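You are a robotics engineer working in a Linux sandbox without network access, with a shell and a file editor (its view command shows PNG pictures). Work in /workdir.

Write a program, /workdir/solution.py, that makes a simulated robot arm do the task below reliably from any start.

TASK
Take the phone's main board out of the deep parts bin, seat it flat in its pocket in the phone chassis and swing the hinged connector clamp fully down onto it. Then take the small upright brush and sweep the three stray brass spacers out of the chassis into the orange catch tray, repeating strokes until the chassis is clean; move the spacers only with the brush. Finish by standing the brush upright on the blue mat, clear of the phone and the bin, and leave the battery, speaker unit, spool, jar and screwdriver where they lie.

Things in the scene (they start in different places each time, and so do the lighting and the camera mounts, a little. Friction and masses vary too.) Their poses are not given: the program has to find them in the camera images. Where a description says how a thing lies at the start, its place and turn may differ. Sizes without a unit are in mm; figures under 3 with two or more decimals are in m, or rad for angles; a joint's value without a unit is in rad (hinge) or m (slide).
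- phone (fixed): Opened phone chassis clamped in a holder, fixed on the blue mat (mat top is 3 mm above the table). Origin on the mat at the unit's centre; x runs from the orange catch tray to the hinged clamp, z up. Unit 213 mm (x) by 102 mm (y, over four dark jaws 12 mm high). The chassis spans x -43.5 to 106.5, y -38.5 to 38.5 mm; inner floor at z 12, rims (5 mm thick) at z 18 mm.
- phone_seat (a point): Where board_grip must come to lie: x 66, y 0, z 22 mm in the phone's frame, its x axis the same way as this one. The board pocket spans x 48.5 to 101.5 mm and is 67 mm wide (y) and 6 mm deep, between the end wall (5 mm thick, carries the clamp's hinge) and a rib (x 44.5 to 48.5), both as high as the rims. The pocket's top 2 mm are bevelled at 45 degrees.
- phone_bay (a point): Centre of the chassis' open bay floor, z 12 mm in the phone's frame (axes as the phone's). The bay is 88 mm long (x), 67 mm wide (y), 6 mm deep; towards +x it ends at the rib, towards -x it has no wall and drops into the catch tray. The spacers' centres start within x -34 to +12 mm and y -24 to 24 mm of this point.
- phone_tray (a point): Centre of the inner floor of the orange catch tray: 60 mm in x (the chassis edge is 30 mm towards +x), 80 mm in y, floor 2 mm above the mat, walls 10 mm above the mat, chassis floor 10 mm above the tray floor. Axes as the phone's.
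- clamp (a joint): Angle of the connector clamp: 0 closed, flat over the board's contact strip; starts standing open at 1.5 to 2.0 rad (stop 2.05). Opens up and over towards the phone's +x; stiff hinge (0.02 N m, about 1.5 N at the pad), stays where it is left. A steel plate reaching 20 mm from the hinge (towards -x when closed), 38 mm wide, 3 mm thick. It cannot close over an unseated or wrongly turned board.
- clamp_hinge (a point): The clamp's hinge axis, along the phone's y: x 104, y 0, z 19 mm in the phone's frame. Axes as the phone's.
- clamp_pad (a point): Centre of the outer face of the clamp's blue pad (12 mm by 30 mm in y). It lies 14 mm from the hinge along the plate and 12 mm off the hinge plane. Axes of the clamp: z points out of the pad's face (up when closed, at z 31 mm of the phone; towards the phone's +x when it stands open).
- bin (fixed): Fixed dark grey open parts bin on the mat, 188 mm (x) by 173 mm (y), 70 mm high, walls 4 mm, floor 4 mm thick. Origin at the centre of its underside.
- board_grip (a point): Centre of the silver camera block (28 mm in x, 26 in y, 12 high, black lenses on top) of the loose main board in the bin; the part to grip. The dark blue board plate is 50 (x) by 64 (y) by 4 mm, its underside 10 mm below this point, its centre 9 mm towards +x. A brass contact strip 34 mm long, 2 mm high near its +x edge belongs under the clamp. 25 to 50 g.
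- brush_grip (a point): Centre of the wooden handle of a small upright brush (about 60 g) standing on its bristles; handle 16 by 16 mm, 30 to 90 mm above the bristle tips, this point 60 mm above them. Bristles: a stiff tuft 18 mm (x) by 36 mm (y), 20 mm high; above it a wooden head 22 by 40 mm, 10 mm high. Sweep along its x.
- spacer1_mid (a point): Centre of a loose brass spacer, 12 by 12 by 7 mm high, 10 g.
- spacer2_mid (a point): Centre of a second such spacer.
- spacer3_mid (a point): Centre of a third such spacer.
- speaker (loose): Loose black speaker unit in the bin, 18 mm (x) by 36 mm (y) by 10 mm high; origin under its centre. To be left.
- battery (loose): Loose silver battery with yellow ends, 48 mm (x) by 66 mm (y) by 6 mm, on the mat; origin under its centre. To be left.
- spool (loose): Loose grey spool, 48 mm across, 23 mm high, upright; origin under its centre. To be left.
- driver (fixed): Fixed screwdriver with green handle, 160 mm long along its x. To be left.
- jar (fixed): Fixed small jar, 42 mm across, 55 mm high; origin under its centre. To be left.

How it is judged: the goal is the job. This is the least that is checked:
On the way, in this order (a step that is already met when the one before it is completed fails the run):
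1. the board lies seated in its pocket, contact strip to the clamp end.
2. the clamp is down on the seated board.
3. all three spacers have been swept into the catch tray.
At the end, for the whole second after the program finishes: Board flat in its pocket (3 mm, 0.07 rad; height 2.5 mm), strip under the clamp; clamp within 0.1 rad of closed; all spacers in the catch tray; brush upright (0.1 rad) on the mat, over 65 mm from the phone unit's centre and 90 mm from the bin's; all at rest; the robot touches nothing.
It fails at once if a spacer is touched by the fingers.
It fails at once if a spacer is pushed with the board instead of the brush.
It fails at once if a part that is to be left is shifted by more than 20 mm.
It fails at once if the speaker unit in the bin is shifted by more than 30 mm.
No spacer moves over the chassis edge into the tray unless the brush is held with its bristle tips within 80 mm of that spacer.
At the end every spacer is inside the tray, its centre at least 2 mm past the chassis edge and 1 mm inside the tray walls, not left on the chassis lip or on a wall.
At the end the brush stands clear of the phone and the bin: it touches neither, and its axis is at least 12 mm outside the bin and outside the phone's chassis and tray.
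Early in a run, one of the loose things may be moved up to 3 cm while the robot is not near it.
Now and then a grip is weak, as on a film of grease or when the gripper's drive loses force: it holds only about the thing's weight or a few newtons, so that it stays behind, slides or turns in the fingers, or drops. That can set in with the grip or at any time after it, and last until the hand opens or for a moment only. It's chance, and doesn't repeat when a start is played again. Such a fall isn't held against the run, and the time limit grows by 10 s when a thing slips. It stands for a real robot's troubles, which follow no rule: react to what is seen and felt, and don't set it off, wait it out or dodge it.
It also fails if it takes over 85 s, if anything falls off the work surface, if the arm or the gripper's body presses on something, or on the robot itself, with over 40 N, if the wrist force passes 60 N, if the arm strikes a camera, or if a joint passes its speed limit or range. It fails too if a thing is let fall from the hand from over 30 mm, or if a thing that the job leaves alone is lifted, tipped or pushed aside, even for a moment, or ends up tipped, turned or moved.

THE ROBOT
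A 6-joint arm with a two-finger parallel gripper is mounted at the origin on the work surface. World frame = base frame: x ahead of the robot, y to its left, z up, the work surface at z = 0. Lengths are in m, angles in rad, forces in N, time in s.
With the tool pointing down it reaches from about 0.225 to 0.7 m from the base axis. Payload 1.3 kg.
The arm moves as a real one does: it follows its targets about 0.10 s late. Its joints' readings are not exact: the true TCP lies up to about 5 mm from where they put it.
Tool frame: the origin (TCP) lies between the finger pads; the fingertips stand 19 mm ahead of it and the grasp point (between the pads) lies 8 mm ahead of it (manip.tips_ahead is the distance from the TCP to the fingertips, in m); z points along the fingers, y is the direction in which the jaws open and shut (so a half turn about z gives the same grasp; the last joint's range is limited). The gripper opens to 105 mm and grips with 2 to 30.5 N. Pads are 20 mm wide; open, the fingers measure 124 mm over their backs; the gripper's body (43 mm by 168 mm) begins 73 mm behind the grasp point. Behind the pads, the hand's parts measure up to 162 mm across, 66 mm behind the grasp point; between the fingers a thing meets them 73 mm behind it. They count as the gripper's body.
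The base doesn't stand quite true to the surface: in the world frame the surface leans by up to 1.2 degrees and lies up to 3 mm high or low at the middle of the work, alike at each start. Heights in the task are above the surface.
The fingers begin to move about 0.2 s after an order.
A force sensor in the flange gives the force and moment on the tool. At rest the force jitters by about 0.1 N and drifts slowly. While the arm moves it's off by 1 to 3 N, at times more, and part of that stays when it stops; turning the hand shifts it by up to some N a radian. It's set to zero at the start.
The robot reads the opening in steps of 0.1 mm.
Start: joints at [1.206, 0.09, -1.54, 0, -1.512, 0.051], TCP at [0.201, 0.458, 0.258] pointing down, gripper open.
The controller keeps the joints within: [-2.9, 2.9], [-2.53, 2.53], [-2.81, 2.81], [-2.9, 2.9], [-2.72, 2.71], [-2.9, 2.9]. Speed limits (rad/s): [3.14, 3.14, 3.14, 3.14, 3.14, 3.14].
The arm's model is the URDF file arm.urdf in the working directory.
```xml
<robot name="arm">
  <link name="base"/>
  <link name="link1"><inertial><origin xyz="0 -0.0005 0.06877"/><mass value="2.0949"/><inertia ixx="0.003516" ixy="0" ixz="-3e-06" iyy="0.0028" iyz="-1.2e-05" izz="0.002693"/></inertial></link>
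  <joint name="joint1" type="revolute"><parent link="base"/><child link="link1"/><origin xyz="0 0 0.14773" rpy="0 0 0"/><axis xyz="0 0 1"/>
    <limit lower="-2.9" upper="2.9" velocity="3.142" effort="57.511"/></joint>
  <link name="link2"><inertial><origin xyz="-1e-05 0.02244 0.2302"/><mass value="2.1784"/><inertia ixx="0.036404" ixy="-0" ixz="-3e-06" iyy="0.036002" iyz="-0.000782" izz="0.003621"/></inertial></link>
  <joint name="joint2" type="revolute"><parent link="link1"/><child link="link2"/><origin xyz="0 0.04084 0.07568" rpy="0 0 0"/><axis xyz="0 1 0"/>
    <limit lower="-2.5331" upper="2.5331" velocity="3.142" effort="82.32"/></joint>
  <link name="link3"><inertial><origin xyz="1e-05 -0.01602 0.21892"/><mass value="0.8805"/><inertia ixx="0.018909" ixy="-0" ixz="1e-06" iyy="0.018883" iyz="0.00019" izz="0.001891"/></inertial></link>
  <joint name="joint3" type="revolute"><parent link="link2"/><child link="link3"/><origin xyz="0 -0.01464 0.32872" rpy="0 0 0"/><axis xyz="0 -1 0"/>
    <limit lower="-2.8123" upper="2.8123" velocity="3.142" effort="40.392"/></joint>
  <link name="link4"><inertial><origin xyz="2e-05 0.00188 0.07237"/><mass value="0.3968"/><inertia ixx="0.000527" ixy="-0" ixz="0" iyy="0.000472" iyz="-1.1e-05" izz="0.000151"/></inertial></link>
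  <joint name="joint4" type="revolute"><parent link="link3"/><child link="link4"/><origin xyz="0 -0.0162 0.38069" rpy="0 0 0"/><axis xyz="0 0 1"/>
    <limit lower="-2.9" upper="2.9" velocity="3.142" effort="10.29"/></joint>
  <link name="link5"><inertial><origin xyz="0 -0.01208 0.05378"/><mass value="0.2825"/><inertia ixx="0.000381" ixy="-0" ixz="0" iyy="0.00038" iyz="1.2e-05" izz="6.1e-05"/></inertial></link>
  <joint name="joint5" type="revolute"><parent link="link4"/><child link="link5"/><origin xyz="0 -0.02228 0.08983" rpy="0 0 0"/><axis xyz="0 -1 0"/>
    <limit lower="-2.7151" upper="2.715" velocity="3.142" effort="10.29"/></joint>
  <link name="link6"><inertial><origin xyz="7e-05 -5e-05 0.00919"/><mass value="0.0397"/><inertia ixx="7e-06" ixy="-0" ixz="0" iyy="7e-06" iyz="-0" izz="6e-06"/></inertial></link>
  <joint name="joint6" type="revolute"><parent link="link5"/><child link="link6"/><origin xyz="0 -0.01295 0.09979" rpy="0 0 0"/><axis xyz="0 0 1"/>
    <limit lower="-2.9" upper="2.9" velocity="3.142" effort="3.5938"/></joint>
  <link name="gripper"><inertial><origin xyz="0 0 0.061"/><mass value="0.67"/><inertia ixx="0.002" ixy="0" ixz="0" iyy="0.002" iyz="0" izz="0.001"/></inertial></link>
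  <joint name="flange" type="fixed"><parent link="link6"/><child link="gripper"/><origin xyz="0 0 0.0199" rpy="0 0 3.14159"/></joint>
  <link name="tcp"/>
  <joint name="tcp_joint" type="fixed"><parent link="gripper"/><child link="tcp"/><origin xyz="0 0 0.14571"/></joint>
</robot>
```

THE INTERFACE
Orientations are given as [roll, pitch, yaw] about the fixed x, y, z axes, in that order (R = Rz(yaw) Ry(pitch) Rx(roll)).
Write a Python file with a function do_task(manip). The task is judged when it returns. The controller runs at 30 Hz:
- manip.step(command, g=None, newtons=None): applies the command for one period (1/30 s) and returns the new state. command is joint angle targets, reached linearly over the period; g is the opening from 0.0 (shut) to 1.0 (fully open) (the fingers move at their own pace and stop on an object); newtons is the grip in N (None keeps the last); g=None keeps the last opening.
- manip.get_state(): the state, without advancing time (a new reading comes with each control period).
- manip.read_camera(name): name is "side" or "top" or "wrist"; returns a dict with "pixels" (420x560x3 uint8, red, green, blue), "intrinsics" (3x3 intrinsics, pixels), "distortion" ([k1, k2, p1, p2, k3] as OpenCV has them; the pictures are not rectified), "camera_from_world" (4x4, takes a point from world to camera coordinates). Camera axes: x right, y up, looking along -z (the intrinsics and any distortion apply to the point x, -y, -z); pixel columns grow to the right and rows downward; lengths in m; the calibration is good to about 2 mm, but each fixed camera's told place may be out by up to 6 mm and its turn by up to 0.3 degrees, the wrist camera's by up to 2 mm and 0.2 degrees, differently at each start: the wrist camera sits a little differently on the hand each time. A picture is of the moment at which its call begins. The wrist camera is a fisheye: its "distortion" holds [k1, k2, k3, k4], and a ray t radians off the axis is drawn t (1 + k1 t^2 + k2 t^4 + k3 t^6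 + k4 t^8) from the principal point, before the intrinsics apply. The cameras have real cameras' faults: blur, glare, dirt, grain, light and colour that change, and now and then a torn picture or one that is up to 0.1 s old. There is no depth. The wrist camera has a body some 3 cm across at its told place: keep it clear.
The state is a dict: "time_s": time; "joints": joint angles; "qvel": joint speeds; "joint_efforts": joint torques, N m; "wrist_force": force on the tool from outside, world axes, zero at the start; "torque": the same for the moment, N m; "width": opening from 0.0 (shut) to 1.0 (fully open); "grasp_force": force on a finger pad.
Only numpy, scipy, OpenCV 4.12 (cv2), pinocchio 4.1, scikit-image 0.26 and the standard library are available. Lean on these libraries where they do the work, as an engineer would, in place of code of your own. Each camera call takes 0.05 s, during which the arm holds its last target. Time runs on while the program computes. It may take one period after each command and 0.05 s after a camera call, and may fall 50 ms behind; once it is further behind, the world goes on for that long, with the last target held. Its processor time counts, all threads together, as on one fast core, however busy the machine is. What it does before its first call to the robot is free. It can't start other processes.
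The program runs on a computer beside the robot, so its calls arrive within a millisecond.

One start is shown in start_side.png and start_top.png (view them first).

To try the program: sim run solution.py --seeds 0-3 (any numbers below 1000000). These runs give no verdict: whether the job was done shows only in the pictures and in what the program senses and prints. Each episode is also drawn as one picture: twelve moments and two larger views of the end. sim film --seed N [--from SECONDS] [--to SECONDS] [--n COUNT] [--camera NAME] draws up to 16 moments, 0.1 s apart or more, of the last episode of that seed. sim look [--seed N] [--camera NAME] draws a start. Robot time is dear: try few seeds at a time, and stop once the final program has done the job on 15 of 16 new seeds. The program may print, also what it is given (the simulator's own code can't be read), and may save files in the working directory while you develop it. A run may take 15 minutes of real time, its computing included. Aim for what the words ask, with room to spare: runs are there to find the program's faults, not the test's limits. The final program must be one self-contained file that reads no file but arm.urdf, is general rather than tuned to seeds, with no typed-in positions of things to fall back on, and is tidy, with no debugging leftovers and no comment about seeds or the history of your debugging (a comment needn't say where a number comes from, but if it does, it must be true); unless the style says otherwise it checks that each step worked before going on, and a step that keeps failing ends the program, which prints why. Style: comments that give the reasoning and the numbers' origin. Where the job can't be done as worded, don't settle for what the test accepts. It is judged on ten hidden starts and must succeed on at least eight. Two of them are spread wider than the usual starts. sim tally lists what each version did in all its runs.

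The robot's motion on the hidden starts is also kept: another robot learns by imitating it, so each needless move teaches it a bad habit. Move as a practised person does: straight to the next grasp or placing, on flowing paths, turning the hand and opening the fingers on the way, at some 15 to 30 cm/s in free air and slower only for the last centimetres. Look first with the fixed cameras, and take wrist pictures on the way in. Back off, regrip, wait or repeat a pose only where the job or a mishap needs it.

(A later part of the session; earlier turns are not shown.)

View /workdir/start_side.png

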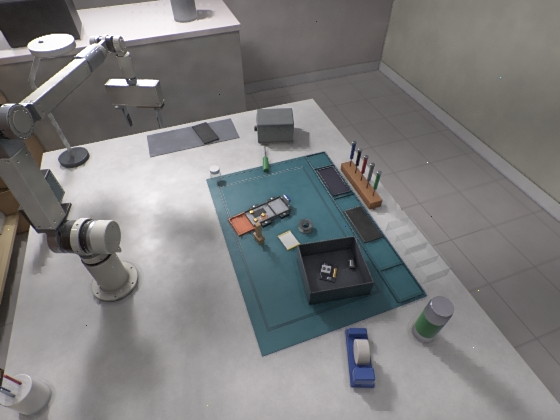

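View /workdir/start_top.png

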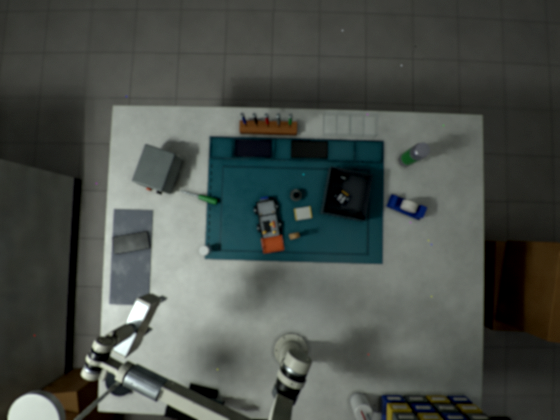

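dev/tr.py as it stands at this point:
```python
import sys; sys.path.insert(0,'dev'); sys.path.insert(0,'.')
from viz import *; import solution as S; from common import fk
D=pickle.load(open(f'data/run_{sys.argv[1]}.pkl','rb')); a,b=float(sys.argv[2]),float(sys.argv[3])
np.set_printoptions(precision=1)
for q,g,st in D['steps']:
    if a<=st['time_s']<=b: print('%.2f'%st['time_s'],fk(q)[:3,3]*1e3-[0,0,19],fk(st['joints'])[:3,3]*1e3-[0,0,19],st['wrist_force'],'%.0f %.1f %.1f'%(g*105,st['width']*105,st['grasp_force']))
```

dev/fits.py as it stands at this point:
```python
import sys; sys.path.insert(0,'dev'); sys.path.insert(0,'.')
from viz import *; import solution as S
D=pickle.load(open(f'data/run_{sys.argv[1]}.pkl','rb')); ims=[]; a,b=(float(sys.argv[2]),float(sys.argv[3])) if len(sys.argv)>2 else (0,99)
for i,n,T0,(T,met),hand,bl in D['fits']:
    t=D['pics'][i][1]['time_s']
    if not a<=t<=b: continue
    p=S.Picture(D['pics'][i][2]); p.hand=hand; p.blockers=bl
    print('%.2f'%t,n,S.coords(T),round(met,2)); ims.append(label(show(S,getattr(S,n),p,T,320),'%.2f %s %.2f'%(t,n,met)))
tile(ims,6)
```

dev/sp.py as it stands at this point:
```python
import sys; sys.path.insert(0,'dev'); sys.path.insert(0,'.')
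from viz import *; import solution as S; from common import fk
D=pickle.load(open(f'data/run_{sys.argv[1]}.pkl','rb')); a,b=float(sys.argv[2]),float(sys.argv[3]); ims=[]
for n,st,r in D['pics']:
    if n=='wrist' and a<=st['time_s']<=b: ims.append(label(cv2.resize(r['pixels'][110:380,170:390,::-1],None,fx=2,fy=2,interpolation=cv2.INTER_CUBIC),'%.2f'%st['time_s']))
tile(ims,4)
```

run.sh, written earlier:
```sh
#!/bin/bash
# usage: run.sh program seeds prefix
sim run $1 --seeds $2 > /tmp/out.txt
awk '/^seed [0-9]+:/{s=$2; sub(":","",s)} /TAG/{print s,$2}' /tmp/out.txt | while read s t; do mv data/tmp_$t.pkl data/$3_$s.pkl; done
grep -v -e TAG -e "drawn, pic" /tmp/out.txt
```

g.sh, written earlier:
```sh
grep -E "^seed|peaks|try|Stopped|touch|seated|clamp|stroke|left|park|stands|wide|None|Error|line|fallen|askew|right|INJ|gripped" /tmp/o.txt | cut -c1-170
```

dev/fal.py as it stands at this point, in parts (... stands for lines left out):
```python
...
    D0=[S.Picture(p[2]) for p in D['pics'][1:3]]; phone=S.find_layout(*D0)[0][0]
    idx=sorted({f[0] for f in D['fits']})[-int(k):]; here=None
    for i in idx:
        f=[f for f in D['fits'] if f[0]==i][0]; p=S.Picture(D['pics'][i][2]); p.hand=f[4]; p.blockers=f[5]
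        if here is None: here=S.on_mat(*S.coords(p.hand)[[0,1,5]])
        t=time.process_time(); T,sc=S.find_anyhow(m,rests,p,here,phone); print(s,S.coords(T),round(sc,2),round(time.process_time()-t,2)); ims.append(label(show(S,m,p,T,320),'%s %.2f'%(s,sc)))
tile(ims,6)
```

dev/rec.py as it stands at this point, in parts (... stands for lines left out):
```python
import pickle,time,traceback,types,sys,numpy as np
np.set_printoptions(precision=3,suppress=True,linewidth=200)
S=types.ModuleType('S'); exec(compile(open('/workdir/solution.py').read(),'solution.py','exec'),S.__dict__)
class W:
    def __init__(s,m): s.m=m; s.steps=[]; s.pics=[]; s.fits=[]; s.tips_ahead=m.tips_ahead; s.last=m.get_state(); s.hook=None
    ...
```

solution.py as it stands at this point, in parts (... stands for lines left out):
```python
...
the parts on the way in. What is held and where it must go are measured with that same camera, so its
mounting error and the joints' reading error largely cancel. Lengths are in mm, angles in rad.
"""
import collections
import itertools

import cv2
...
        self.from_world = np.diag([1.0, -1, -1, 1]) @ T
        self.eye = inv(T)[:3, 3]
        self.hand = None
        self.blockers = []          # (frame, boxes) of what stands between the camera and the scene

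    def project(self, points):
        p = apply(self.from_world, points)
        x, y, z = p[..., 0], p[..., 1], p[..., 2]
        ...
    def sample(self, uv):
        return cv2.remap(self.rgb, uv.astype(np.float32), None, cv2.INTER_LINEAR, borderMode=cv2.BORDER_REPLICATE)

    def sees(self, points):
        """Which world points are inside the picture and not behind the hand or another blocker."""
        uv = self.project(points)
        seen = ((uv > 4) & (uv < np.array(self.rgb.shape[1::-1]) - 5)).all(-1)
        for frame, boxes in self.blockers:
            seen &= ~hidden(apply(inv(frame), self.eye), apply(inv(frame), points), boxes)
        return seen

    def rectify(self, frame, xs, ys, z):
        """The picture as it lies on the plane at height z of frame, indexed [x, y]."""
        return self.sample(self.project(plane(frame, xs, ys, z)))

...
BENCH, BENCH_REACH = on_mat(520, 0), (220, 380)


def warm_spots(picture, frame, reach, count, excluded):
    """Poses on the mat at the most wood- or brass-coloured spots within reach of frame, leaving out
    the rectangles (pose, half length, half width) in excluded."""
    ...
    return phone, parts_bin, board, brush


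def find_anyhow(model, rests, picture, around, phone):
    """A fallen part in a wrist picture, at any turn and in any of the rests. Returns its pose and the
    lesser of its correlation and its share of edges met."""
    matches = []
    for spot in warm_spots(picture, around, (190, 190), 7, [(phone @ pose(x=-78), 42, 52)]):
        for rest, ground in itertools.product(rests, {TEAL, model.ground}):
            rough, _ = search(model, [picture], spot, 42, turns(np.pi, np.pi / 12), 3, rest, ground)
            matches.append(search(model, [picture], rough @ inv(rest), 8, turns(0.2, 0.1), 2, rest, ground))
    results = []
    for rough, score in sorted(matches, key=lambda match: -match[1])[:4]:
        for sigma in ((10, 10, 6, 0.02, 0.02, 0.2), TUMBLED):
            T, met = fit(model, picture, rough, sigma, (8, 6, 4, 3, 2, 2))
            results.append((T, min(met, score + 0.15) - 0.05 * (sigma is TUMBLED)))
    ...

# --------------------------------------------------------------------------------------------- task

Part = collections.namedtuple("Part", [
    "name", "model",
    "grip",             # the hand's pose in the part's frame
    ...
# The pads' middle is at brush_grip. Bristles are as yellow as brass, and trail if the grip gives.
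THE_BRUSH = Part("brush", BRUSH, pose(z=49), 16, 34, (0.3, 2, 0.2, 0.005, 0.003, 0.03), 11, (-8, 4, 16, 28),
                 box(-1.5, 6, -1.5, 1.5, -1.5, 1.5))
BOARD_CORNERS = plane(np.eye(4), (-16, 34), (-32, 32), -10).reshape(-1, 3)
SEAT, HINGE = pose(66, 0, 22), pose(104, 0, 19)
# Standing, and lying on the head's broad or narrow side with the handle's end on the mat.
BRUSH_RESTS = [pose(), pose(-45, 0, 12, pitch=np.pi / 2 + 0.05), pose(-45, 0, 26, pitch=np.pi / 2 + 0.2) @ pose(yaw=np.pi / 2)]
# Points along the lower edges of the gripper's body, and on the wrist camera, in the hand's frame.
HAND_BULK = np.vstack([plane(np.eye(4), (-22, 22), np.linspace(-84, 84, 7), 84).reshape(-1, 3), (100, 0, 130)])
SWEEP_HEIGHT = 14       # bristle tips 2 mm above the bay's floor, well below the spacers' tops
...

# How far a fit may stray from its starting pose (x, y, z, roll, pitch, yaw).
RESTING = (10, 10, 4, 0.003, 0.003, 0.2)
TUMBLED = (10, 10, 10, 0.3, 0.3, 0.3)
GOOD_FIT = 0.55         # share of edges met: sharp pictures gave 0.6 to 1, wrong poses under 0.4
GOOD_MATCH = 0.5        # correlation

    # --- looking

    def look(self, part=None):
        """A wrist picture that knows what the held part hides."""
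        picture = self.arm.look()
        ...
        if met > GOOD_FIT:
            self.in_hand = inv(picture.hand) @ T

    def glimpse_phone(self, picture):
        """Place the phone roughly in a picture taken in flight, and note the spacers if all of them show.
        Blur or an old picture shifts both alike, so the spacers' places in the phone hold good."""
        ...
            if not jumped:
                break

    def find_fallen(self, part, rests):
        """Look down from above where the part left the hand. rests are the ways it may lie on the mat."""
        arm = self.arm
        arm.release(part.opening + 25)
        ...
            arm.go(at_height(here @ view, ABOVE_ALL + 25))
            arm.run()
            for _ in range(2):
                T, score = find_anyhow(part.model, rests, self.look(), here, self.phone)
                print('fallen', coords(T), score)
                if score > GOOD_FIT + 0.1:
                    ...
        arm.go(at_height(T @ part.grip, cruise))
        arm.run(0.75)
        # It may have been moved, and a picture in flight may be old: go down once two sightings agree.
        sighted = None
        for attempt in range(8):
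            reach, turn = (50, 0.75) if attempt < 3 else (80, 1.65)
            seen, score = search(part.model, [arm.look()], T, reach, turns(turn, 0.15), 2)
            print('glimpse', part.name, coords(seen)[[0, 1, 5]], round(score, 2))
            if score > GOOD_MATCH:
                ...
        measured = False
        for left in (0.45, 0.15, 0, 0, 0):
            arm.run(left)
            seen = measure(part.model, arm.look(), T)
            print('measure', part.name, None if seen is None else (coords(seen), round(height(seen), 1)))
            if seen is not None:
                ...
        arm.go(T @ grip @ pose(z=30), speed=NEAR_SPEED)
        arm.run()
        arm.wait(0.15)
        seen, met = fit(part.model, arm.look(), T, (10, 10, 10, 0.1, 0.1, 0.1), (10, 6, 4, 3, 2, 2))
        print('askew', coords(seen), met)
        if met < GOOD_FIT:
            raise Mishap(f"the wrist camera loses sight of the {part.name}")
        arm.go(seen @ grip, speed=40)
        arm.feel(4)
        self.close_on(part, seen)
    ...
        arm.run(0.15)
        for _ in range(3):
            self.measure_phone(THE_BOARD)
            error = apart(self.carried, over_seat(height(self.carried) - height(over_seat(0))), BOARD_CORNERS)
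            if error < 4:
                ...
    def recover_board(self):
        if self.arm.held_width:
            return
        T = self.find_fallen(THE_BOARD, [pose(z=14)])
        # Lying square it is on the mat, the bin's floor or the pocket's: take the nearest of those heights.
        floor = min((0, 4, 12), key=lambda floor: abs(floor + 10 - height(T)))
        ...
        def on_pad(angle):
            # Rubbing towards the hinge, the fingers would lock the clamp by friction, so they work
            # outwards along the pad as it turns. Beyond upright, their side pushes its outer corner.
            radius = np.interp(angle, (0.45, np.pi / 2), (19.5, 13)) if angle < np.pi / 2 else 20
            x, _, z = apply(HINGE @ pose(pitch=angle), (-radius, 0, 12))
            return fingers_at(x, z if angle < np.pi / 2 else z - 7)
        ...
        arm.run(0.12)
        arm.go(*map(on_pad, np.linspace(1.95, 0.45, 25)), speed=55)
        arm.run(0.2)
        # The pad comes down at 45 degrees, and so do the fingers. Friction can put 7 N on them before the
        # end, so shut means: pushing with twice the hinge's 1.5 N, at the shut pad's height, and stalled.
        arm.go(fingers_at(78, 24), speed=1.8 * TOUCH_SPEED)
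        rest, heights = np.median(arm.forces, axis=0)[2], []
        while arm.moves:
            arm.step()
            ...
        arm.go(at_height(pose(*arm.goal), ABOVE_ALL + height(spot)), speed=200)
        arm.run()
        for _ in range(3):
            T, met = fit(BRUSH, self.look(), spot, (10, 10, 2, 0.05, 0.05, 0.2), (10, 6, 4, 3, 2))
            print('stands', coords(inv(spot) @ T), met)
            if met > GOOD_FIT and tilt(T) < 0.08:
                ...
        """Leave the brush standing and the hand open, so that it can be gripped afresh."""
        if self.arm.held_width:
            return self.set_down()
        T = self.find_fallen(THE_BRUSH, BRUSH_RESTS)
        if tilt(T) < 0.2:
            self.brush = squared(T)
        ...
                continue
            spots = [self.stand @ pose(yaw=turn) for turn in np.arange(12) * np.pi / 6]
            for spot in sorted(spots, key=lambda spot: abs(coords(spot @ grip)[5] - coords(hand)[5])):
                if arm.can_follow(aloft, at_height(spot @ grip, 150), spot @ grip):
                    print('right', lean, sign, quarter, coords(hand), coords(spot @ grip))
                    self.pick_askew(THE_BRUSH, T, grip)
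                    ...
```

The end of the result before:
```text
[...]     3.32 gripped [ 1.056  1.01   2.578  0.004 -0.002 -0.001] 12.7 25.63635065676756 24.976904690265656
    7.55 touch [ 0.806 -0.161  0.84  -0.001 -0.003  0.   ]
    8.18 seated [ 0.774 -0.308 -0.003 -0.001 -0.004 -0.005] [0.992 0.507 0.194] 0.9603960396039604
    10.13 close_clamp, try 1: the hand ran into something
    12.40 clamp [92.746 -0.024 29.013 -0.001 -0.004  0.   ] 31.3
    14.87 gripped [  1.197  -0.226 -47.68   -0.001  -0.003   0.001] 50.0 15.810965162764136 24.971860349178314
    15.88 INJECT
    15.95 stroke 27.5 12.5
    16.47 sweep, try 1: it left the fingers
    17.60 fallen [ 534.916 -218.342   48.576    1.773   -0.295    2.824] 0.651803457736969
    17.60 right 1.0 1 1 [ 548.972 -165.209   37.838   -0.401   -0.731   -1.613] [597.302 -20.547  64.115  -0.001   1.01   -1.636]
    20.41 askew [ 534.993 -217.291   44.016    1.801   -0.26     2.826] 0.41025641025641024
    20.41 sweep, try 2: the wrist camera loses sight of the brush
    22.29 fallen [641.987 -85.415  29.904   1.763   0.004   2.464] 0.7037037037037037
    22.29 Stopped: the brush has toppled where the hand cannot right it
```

```bash
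cd /workdir; python3 dev/tr.py 23 8.9 10.3 | awk 'NR%2'; python3 dev/fits.py 21 15 17; cp pics/m.png pics/m0.png;  python3 dev/sp.py 21 14 17; cp pics/m.png pics/m1.png; python3 dev/sp.py 23 16.4 23
```

View /workdir/pics/m0.png

View /workdir/pics/m1.png

View /workdir/pics/m.png

```text
8.90 [ 631.6 -238.9   32.4] [ 631.3 -240.8   46.8] [-2.7 -9.1  0.9] 0 0.5 0.0
8.97 [ 631.4 -239.    29.6] [ 632.1 -240.7   38.8] [ -3.4 -10.   -0.4] 0 0.5 0.0
9.03 [ 628.2 -238.6   29.1] [ 632.3 -240.5   34. ] [-2.9 -8.8 -0.4] 0 0.5 0.0
9.10 [ 624.5 -238.3   29.6] [ 629.8 -239.7   29.5] [-3.  -9.8  0.8] 0 0.5 0.0
9.17 [ 622.4 -238.5   34.6] [ 625.3 -238.2   26.8] [-4.1 -8.3 -1.1] 0 0.5 0.0
9.23 [ 619.8 -238.8   38.3] [ 622.9 -237.5   29.7] [-3.2 -9.2 -1.5] 0 0.5 0.4
9.30 [ 617.2 -239.1   41. ] [ 621.  -237.    34.7] [-2.8 -9.6  0. ] 0 0.5 0.4
9.37 [ 614.  -238.9   42.3] [ 618.9 -237.3   39.2] [-2.7 -8.6  0.1] 0 0.5 0.4
9.43 [ 610.5 -238.1   43.2] [ 616.2 -237.7   41.9] [-2.1 -9.6 -1. ] 0 0.5 0.4
9.50 [ 607.2 -237.3   44.4] [ 612.8 -237.4   43.3] [-3.2 -8.5 -0.5] 0 0.5 0.5
9.57 [ 604.  -236.6   45.4] [ 609.  -236.9   44.2] [-3.1 -9.1 -0.5] 0 0.5 0.4
9.63 [ 600.7 -235.7   45.8] [ 605.4 -236.5   45.1] [-2.7 -8.7 -1.2] 0 0.5 0.3
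9.70 [ 597.2 -234.8   45.2] [ 601.9 -236.    45.8] [-4.5 -8.2 -0.5] 0 0.5 0.0
9.77 [ 594.2 -234.1   43.7] [ 598.4 -235.4   45.6] [-2.4 -8.7  0.7] 0 0.5 0.4
9.83 [ 592.3 -233.6   42.1] [ 595.5 -234.8   44.9] [-3.4 -9.7  1.1] 0 0.5 0.5
9.90 [ 590.9 -233.2   40.5] [ 593.1 -234.4   43.9] [ -5.  -10.    3.4] 0 0.5 1.5
9.97 [ 590.  -232.9   38.8] [ 591.6 -234.1   42.9] [-6.7 -8.7  5.8] 0 0.5 3.0
10.03 [ 588.9 -232.6   37. ] [ 590.5 -233.9   42.1] [-8.1 -8.5  8.7] 0 0.5 4.5
10.10 [ 587.8 -232.2   35.1] [ 589.3 -233.7   41.2] [-9.6 -8.  11.6] 0 0.5 5.7
10.17 [ 588.5 -233.    38.6] [ 587.6 -233.4   39.8] [-12.6  -7.5  12.7] 0 0.5 6.4
10.23 [ 589.8 -233.2   42.4] [ 586.7 -233.3   39.1] [-10.   -7.3   7.7] 0 0.5 3.4
10.30 [ 590.5 -233.4   49.6] [ 586.7 -233.2   39.4] [-4.2 -9.7 -0.6] 0 0.5 0.1
16.03 BRUSH [ 467.351 -101.614    5.062    0.002   -0.01     1.376] 0.37
16.03 BRUSH [ 449.237 -104.882    7.593    0.002   -0.01     1.392] 0.31
16.35 BRUSH [ 467.4   -104.345   -2.112    0.002   -0.01     1.401] 0.33
16.35 BRUSH [453.932 -87.87   13.841   0.004  -0.011   1.249] 0.16
16.50 BRUSH [ 466.607 -100.669    6.904    0.002   -0.01     1.405] 0.19
16.50 BRUSH [463.137 -88.531  10.405   0.004  -0.01    1.185] 0.28
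16.58 BRUSH [ 466.593 -100.379    7.694    0.002   -0.01     1.402] 0.22
16.58 BRUSH [463.871 -87.646  11.619   0.004  -0.01    1.179] 0.24
16.67 BRUSH [ 466.71  -100.652    7.038    0.002   -0.01     1.406] 0.17
16.67 BRUSH [464.032 -89.097  10.588   0.003  -0.01    1.283] 0.15
```

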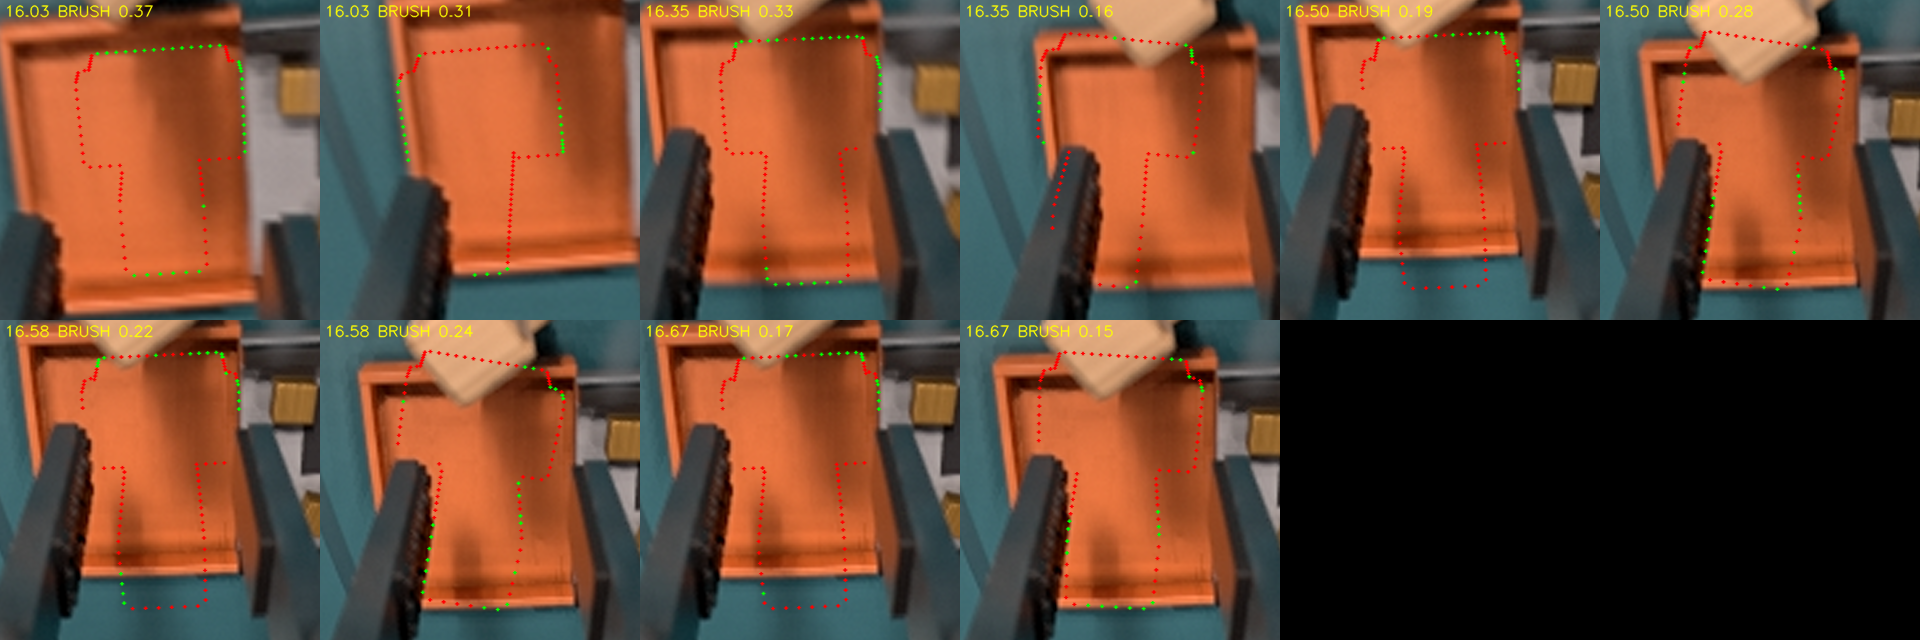

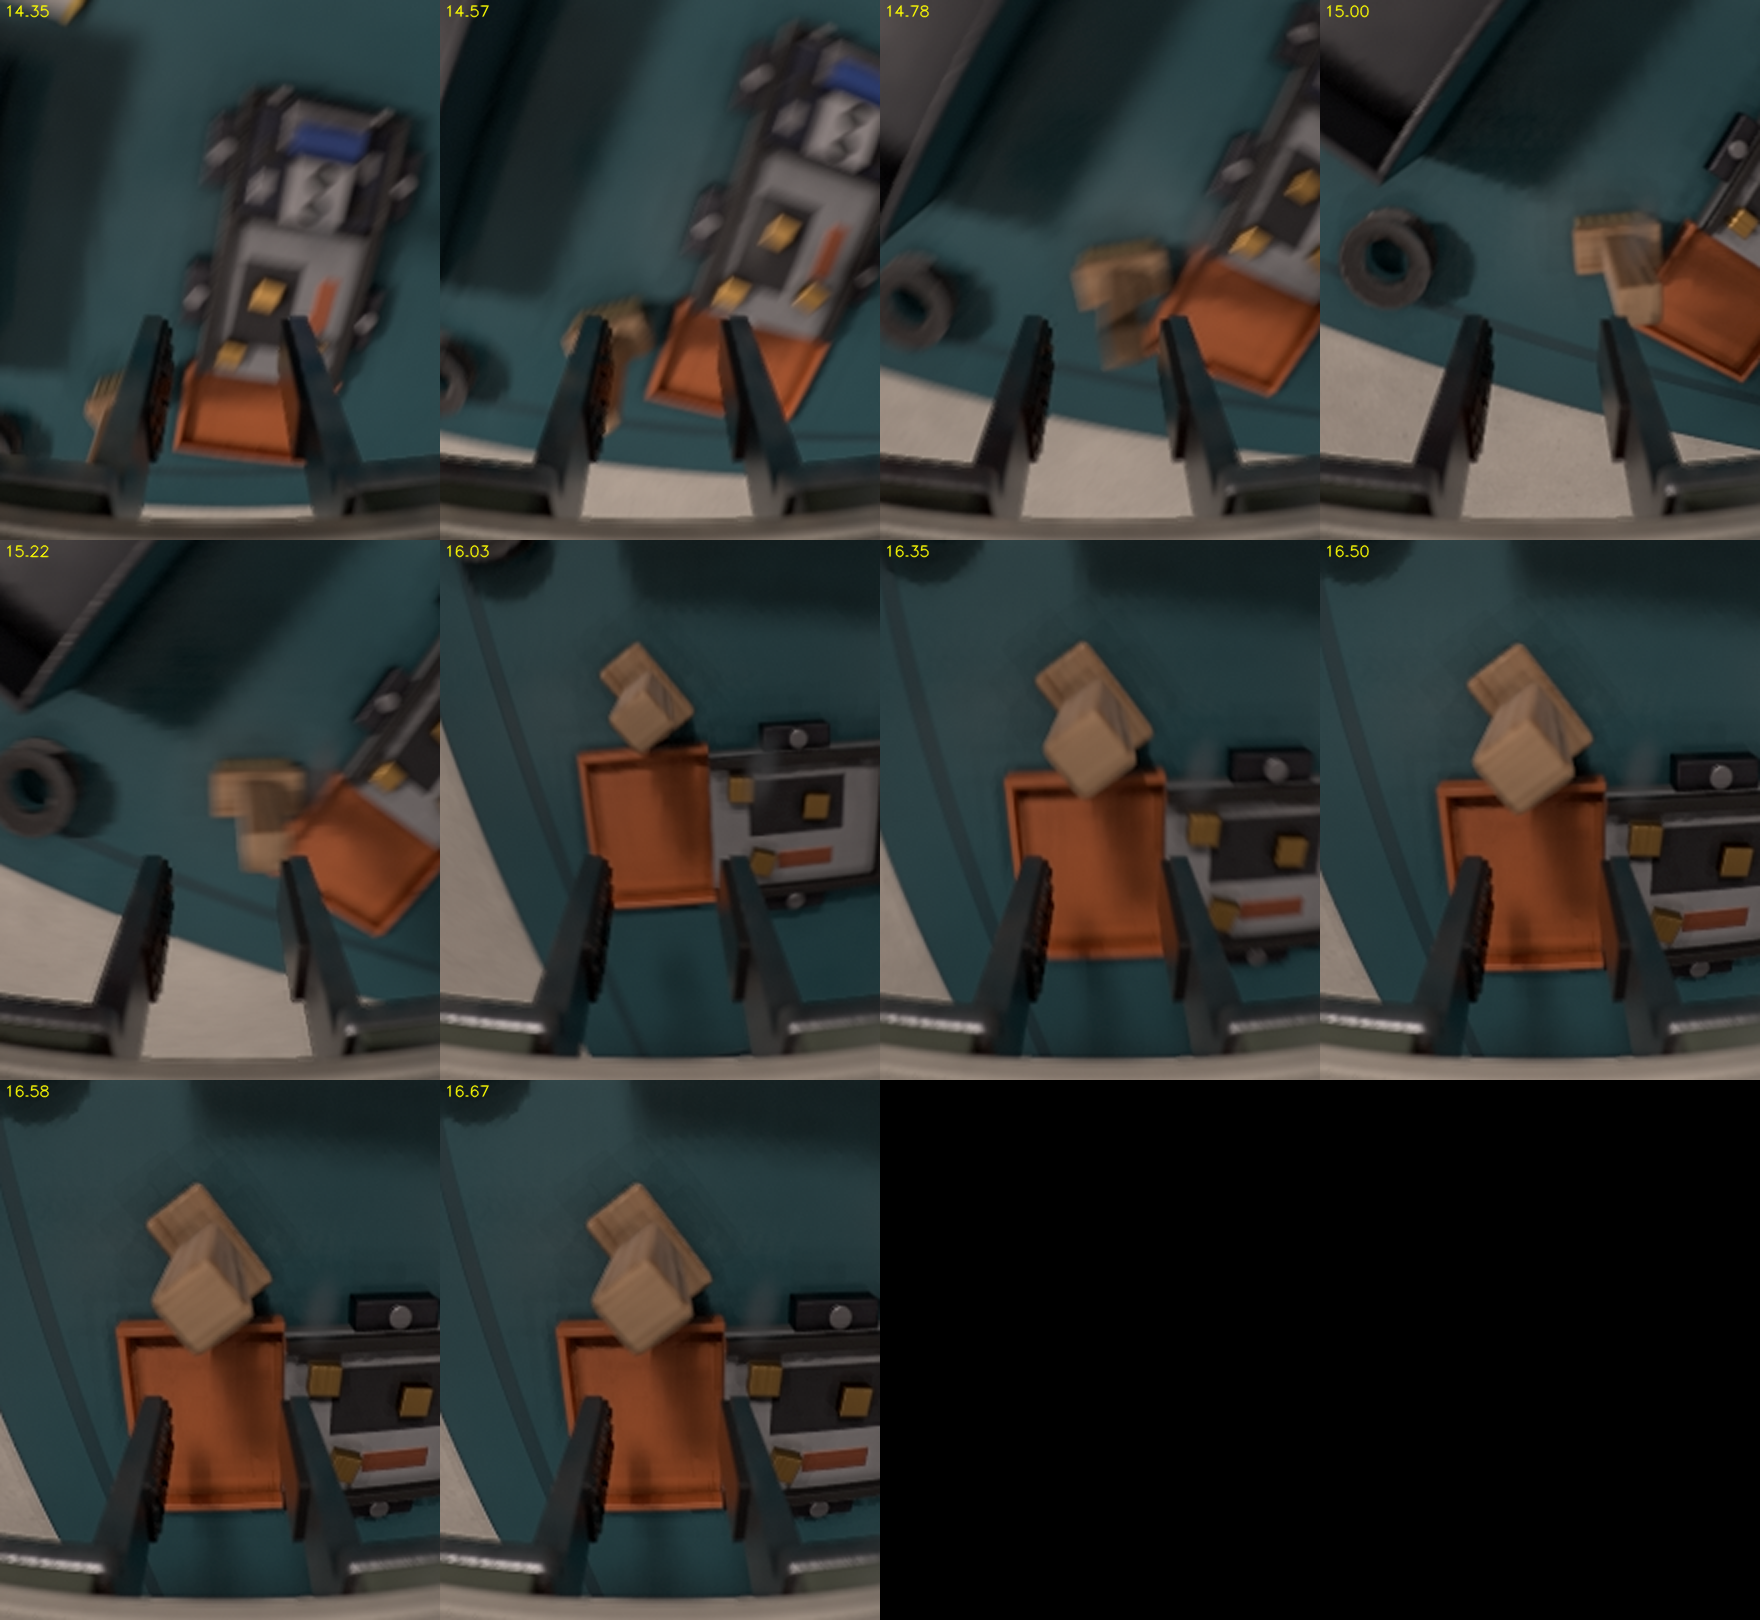

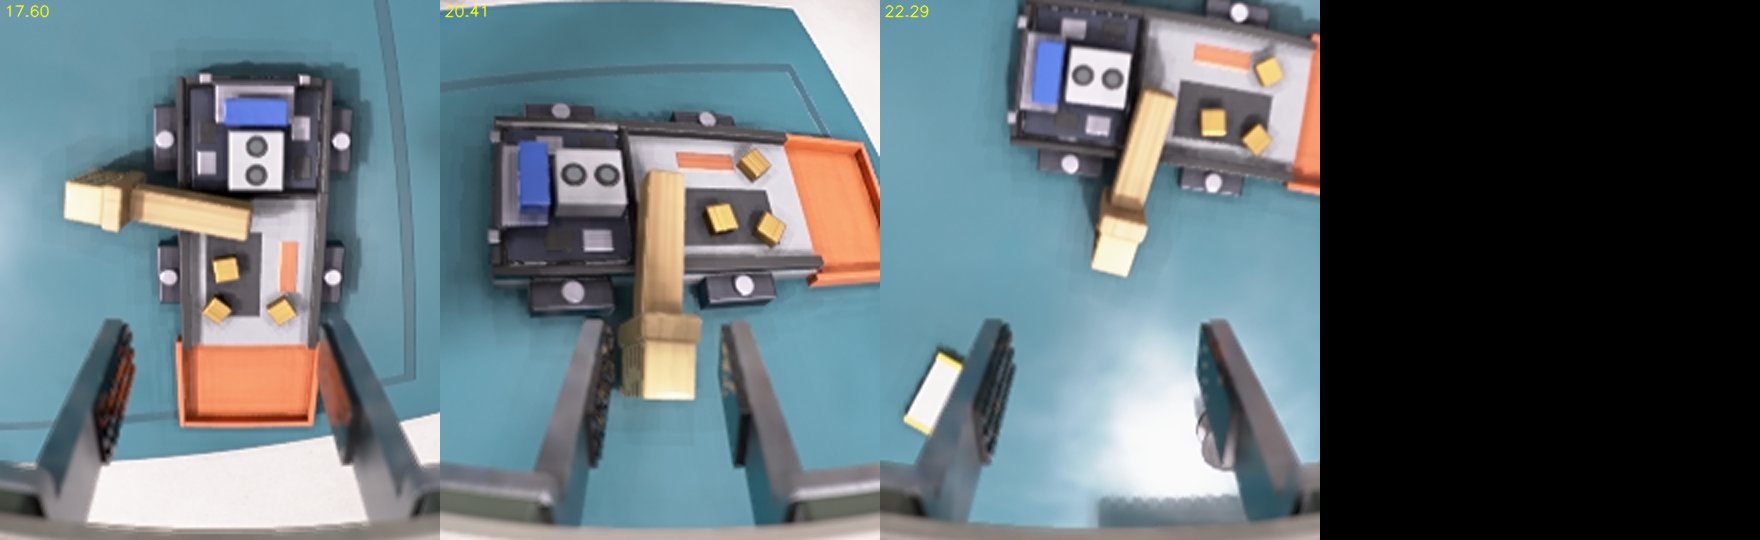

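```bash
cd /workdir; python3 - <<'E'
s=open('solution.py').read()
def rep(a,b):
    global s
    assert s.count(a)==1,(s.count(a),a)
    s=s.replace(a,b)
def between(a,b,new):
    global s
    i=s.index(a); j=s.index(b,i) if b else len(s); s=s[:i]+new+s[j:]
rep('''        self.blockers = []          # (frame, boxes) of what stands between the camera and the scene
''','''        self.blockers = []          # (frame, boxes) of what stands between the camera and the scene
        self.decoys = []            # the same for what looks too like the part sought, even behind it
''')
between("    def sees(self","    def rectify",'''    def sees(self, points):
        """Which world points are inside the picture, behind no blocker and in line with no decoy."""
        uv = self.project(points)
        seen = ((uv > 4) & (uv < np.array(self.rgb.shape[1::-1]) - 5)).all(-1)
        for things, ends in ((self.blockers, points), (self.decoys, self.eye + 3 * (points - self.eye))):
            for frame, boxes in things:
                seen &= ~hidden(apply(inv(frame), self.eye), apply(inv(frame), ends), boxes)
        return seen

''')
between("    def look(self, part=None)","    def glimpse_phone",'''    def look_for(self, part):
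        """A wrist picture to find a part in. The orange tray passes for wood, so that is left out."""
        picture = self.arm.look()
        if part is THE_BRUSH:
            picture.decoys.append((self.phone, [box(-113, -38, -49, 49, 0, 10)]))
        return picture

    def look(self, part=None):
        """A wrist picture of the scene past the held part, whose pose in the hand is checked in it."""
        picture = self.look_for(part)
        if part:
            self.check_hold(part, picture)
            picture.decoys.clear()
            picture.blockers.append((picture.hand @ self.in_hand, [b + part.halo for b in part.model.solids]))
        return picture

    def check_hold(self, part, picture):
        """Measure the held part in the hand. It rides with the camera, so it is sharp even in flight."""
        expected = picture.hand @ self.in_hand
        if part is THE_BRUSH and not picture.sees(apply(expected, [(9, -9, 0), (9, 9, 0), (-9, -9, 0), (-9, 9, 0)])).any():
            return
        T, met = fit(part.model, picture, expected, part.firm)
        print('held', coords(inv(picture.hand) @ T), round(met, 2))
        if met < 0.6:
            # A weak grip lets it slide down the fingers and swing about the axis through the pads.
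            pads = picture.hand @ pose(z=part.pivot)
            starts = [pads @ pose(pitch=swing) @ pose(z=-slide) @ inv(pads) @ expected
                      for swing in turns(0.6, 0.15) for slide in part.slides]
            slipped, slipped_met = best(fit(part.model, picture, start, (4, 1, 6, 0.01, 0.15, 0.02), (8, 5, 3, 2))
                                        for start in starts)
            print('  wide', coords(inv(picture.hand) @ slipped), round(slipped_met, 2))
            if slipped_met > max(met + 0.3, 0.78):  # a wrong pose among so many tries can reach 0.73
                T, met = slipped, slipped_met
        if met > GOOD_FIT:
            self.in_hand = inv(picture.hand) @ T

''')
rep("if part is THE_BRUSH and not picture.sees(apply(expected, [(9, -9, 0), (9, 9, 0), (-9, -9, 0), (-9, 9, 0)])).any():\n            return\n",
    "if picture.decoys and not picture.clear_of_decoys(apply(expected, [(9, -18, 0), (9, 18, 0)])).all():\n            return                                  # too little of its outline is left to judge by\n")
between("    def sees(self","    def rectify",'''    def _unobstructed(self, points, things):
        clear = np.ones(len(points), bool)
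        for frame, boxes in things:
            clear &= ~hidden(apply(inv(frame), self.eye), apply(inv(frame), points), boxes)
        return clear

    def clear_of_decoys(self, points):
        return self._unobstructed(self.eye + 3 * (points - self.eye), self.decoys)

    def sees(self, points):
        """Which world points are inside the picture, behind no blocker and in line with no decoy."""
        uv = self.project(points)
        inside = ((uv > 4) & (uv < np.array(self.rgb.shape[1::-1]) - 5)).all(-1)
        return inside & self._unobstructed(points, self.blockers) & self.clear_of_decoys(points)

''')
rep("""            seen, score = search(part.model, [arm.look()], T, reach, turns(turn, 0.15), 2)""","""            seen, score = search(part.model, [self.look_for(part)], expected, reach, turns(turn, 0.15), 2)""")
rep("        sighted = None\n","        expected, sighted = T, None\n")
rep("(50, 0.75) if attempt < 3 else (80, 1.65)","(46, 0.75) if attempt < 4 else (70, 1.65)")
rep("measure(part.model, arm.look(), T)","measure(part.model, self.look_for(part), T)")
rep("find_anyhow(part.model, rests, self.look(), here, self.phone)","find_anyhow(part.model, part.rests, self.look_for(part), here, 190)")
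rep("def find_anyhow(model, rests, picture, around, phone):","def find_anyhow(model, rests, picture, around, reach):")
rep("warm_spots(picture, around, (190, 190), 7, [(phone @ pose(x=-78), 42, 52)])","warm_spots(picture, around, (reach, reach), 8)")
rep("def warm_spots(picture, frame, reach, count, excluded):","def warm_spots(picture, frame, reach, count, excluded=()):")
rep("((10, 10, 6, 0.02, 0.02, 0.2), TUMBLED)","(RESTING, TUMBLED)")
rep("TUMBLED = (10, 10, 10, 0.3, 0.3, 0.3)","TUMBLED = (5, 5, 5, 0.2, 0.2, 0.2)")
rep('''    def find_fallen(self, part, rests):
        """Look down from above where the part left the hand. rests are the ways it may lie on the mat."""''','''    def find_fallen(self, part):
        """Look down from above where the part left the hand, and return its pose."""''')
rep("self.find_fallen(THE_BOARD, [pose(z=14)])","self.find_fallen(THE_BOARD)")
rep("self.find_fallen(THE_BRUSH, BRUSH_RESTS)","self.find_fallen(THE_BRUSH)")
between("# Standing, and lying on","# Points along","")
between('Part = collections','BOARD_CORNERS','''@dataclasses.dataclass(frozen=True, eq=False)
class Part:
    """A thing that the hand picks up."""
    name: str
    model: Model
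    grip: np.ndarray    # the hand's pose in the part's frame
    width: float        # of the fingers on it
    opening: float      # of the fingers on the way to it
    firm: tuple         # how far from the expected pose a firm grip may hold it, as for fit()
    pivot: float        # height above the fingertips about which a weak grip lets it swing
    slides: tuple       # slides down the fingers from which to look for it then
    halo: np.ndarray    # how much more than its own boxes it is taken to hide when held
    rests: tuple        # ways in which it may lie after a fall


# The fingertips stay 5.5 mm above the board's plate, clear of its chips, and hold the block's upper half.
THE_BOARD = Part("board", BOARD, grip=pose(z=-0.5), width=26, opening=44,
                 firm=(2, 2, 1.5, 0.01, 0.03, 0.03), pivot=4, slides=(0, 4),
                 halo=box(-1.5, 1.5, -1.5, 1.5, -1.5, 1.5), rests=(pose(z=14),))
# The pads' middle is at brush_grip. Its bristles are as yellow as brass, and trail if the grip gives.
# It may stand, lie on its broad side, or lie on its narrow side with the handle level or drooping.
THE_BRUSH = Part("brush", BRUSH, grip=pose(z=49), width=16, opening=34,
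                 firm=(0.3, 2, 0.2, 0.005, 0.003, 0.03), pivot=11, slides=(-8, 4, 16, 28),
                 halo=box(-1.5, 6, -1.5, 1.5, -1.5, 1.5),
                 rests=(pose(), pose(-45, 0, 12, pitch=1.62), pose(0, 45, 20, roll=1.55), pose(0, 45, 26, roll=1.77)))
''')
rep("import collections\n","import dataclasses\n")
between("        seen, met = fit(part.model, arm.look(), T, (10, 10, 10, 0.1","        arm.go(seen @ grip, speed=40)",'''        seen, met = fit(part.model, self.look_for(part), T, TUMBLED, (12, 8, 6, 4, 3, 2, 2))
        print('askew', coords(seen), met)
        if met < GOOD_FIT:
            raise Mishap(f"the wrist camera loses sight of the {part.name}")
''')
rep("T, met = fit(BRUSH, self.look(), spot,","T, met = fit(BRUSH, self.look_for(THE_BRUSH), spot,")
rep("                if arm.can_follow(aloft, at_height(spot @ grip, 150), spot @ grip):","""                afterwards = at_height(self.facing_phone(spot) @ THE_BRUSH.grip, ABOVE_ALL)
                if arm.can_follow(aloft, at_height(spot @ grip, 150), spot @ grip, at_height(spot @ grip, ABOVE_ALL), afterwards):""")
rep("(19.5, 13)) if","(22, 13)) if")
between("        # The pad comes down at 45","        rest, heights",'''        # The pad comes down at 40 to 45 degrees; the fingers go on flatter than that, and then press.
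        # Friction can load them before the end, so shut means: pushing with twice the hinge's 1.5 N,
        # at the shut pad's height, and stalled.
        arm.go(fingers_at(78.5, 31), fingers_at(76, 24), speed=1.8 * TOUCH_SPEED)
''')
open('solution.py','w').write(s)
E
sed -i 's/rests=S.BRUSH_RESTS if n==.BRUSH. else \[S.pose(z=14)\]/rests=(S.THE_BRUSH if n=="BRUSH" else S.THE_BOARD).rests/; s/S.find_anyhow(m,rests,p,here,phone)/S.find_anyhow(m,rests,p,here,190)/; s/p.blockers=f\[5\]/p.blockers=f[5]; p.decoys=[(phone,[S.box(-113,-38,-49,49,0,10)])]*(n=="BRUSH")/' dev/fal.py
OMP_NUM_THREADS=1 python3 dev/fal.py 23:BRUSH:3
sed -i "s/S=types.ModuleType('S');/S=types.ModuleType('S'); sys.modules['S']=S;/" dev/rec.py
dev/run.sh dev/rec.py 21-24 run > /tmp/o.txt; sh dev/g.sh; grep "glimpse b" /tmp/o.txt
```

View /workdir/pics/m.png

```text
23 [ 530.534 -218.617   33.64     1.539   -0.235    2.827] 0.68 0.4
23 [ 565.884 -148.405    4.635   -0.061   -0.072   -1.969] 0.53 0.41
23 [642.439 -85.592  30.78    1.773   0.01    2.477] 0.65 0.41
seed 21: ran (21.94 s, 0.17 s of it while the program computed)
  peaks (forces smoothed over 0.04 s; joint_speed as a share of its limit): {'wrist_N': 5.65, 'joint_speed': 0.3}
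    3.42 gripped [ 0.55  -0.083  2.257 -0.    -0.003  0.   ] 12.0 25.63635065676756 25.00022202730179
    6.68 touch [-0.176  0.043  0.829 -0.    -0.001  0.   ]
    7.28 seated [ 0.215  0.045  0.394  0.006 -0.014 -0.008] [0.609 0.235 1.095] 0.9734513274336283
    9.57 clamp [89.29  -0.142 30.517  0.    -0.003 -0.   ] 30.9
    12.08 gripped [  0.538  -0.714 -47.42   -0.001  -0.003  -0.002] 47.9 15.810965162764136 24.9594908952713
    12.93 stroke 31.5 12.5
    14.97 left [array([-19., -18.])]
    15.15 stroke 4.5 -12.5
    15.82   wide [  3.72    0.176 -45.424   0.001  -0.077   0.002] 0.91
    17.11 left []
    19.41 park [-0.39  -0.102 -8.04   0.     0.001 -0.001]
    20.44 stands [ 0.478 -0.358 -0.543 -0.006  0.008  0.003] 0.9545454545454546
seed 22: ran (22.82 s)
  peaks (forces smoothed over 0.04 s; joint_speed as a share of its limit): {'wrist_N': 6.49, 'joint_speed': 0.34}
    3.95 gripped [ 0.775 -0.847  2.507 -0.002 -0.003 -0.   ] 12.1 25.63635065676756 24.991735517978668
    7.52 touch [-0.292  0.101  0.116 -0.    -0.001  0.   ]
    8.12 seated [-0.266  0.203  0.345  0.008 -0.006 -0.002] [0.27  0.316 0.813] 1.0
    10.40 clamp [88.951 -0.275 30.672  0.001 -0.002 -0.001] 29.7
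    12.93 gripped [  0.274   0.171 -48.7     0.     -0.      0.   ] 47.8 15.810965162764136 24.991179406642914
    14.12 stroke 30.5 12.5
    16.12 left [array([-28., -22.])]
    16.30 stroke -4.5 -12.5
    17.95 left []
    20.32 park [ 0.653  0.295 -0.111  0.001 -0.001 -0.   ]
    21.32 stands [ 1.088  0.338 -0.814 -0.003 -0.003  0.009] 0.9222222222222223
seed 23: ran (24.82 s)
  peaks (forces smoothed over 0.04 s; joint_speed as a share of its limit): {'wrist_N': 15.56, 'joint_speed': 0.29}
    3.32 gripped [ 1.035  0.988  2.556  0.004 -0.002 -0.001] 12.7 25.63635065676756 24.977995455265045
    7.48 touch [-0.064 -0.037  0.743 -0.    -0.001  0.   ]
    8.12 seated [ 0.194 -0.142  0.425 -0.003 -0.006  0.001] [0.294 0.19  0.706] 0.9739130434782609
    10.13 close_clamp, try 1: the hand ran into something
    12.57 clamp [87.597  0.068 28.995 -0.    -0.002  0.   ] 31.2
    15.03 gripped [  0.893  -0.334 -47.505  -0.001  -0.003   0.001] 49.8 15.810965162764136 24.96871143579483
    16.15 stroke 27.5 12.5
    18.08 left [array([-19., -17.])]
    18.27 stroke 4.5 -12.5
    20.05 left []
    22.32 park [ 0.863 -0.187 -0.067 -0.001 -0.002  0.   ]
    23.32 stands [ 1.104 -0.555 -0.457 -0.003  0.012  0.006] 0.9666666666666667
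seed 24: ran (26.62 s, 0.23 s of it while the program computed)
  peaks (forces smoothed over 0.04 s; joint_speed as a share of its limit): {'wrist_N': 8.6, 'joint_speed': 0.41}
    4.38 gripped [ 0.492 -0.599  2.397 -0.002 -0.002  0.   ] 11.9 25.749286122215874 24.95829999446869
    4.68 seat_board, try 1: it left the fingers
    6.02 fallen [ 572.813 -246.218   18.835    0.009   -0.005    0.513] 0.890058720111847
    7.76 gripped [ 0.987 -0.44   2.072 -0.002 -0.002  0.001] 12.3 25.749286122215874 24.949817955493927
    11.69 touch [ 0.188  0.276  0.436  0.    -0.002  0.001]
    12.29 seated [ 0.519  0.401  0.626  0.002 -0.008 -0.004] [0.74  0.497 0.968] 0.8829787234042553
    14.61 clamp [88.9   -0.239 30.961 -0.    -0.003 -0.   ] 30.1
    17.34 gripped [ -0.178   0.74  -47.467   0.002  -0.001   0.   ] 46.7 15.810965162764136 24.985660314559937
    18.29 stroke 32.5 12.5
    20.32 left [array([-23., -15.])]
    20.51 stroke 0.5 -12.5
    22.23 left []
    24.12 park [ 0.786 -0.011  0.066  0.    -0.001 -0.   ]
    25.12 stands [ 1.795  0.333  0.521 -0.001 -0.003 -0.   ] 0.9456521739130435
    1.85 glimpse board [568.459  99.46    0.451] 0.86
    2.07 glimpse board [567.923 100.12    0.434] 0.84
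    10.50 glimpse brush [484.616 -49.679   0.918] 0.47
    10.72 glimpse brush [473.246 -51.883   0.475] 0.7
    10.93 glimpse brush [474.397 -52.592   0.333] 0.77
    2.38 glimpse board [ 519.57  -122.726    0.361] 0.78
    2.60 glimpse board [ 519.185 -122.726    0.389] 0.8
    11.27 glimpse brush [716.212  55.9    -0.744] 0.77
    11.48 glimpse brush [718.328  55.083  -0.523] 0.81
    1.78 glimpse board [448.899 221.729  -0.667] 0.85
    2.00 glimpse board [448.925 222.111  -0.667] 0.84
    13.63 glimpse brush [595.427 -18.632   0.447] 0.54
    13.85 glimpse brush [597.117 -20.463   0.45 ] 0.72
    2.85 glimpse board [ 574.366 -249.343    0.506] 0.75
    3.07 glimpse board [ 574.166 -249.503    0.511] 0.77
    6.33 glimpse board [ 571.801 -246.68     0.512] 0.64
    6.54 glimpse board [ 571.797 -246.746    0.51 ] 0.67
    15.31 glimpse brush [505.949 -13.586  -0.686] 0.78
    15.53 glimpse brush [498.845 -19.018  -0.789] 0.74
    15.74 glimpse brush [506.9    -8.732  -0.828] 0.68
    15.96 glimpse brush [504.726 -12.141  -0.512] 0.66
```

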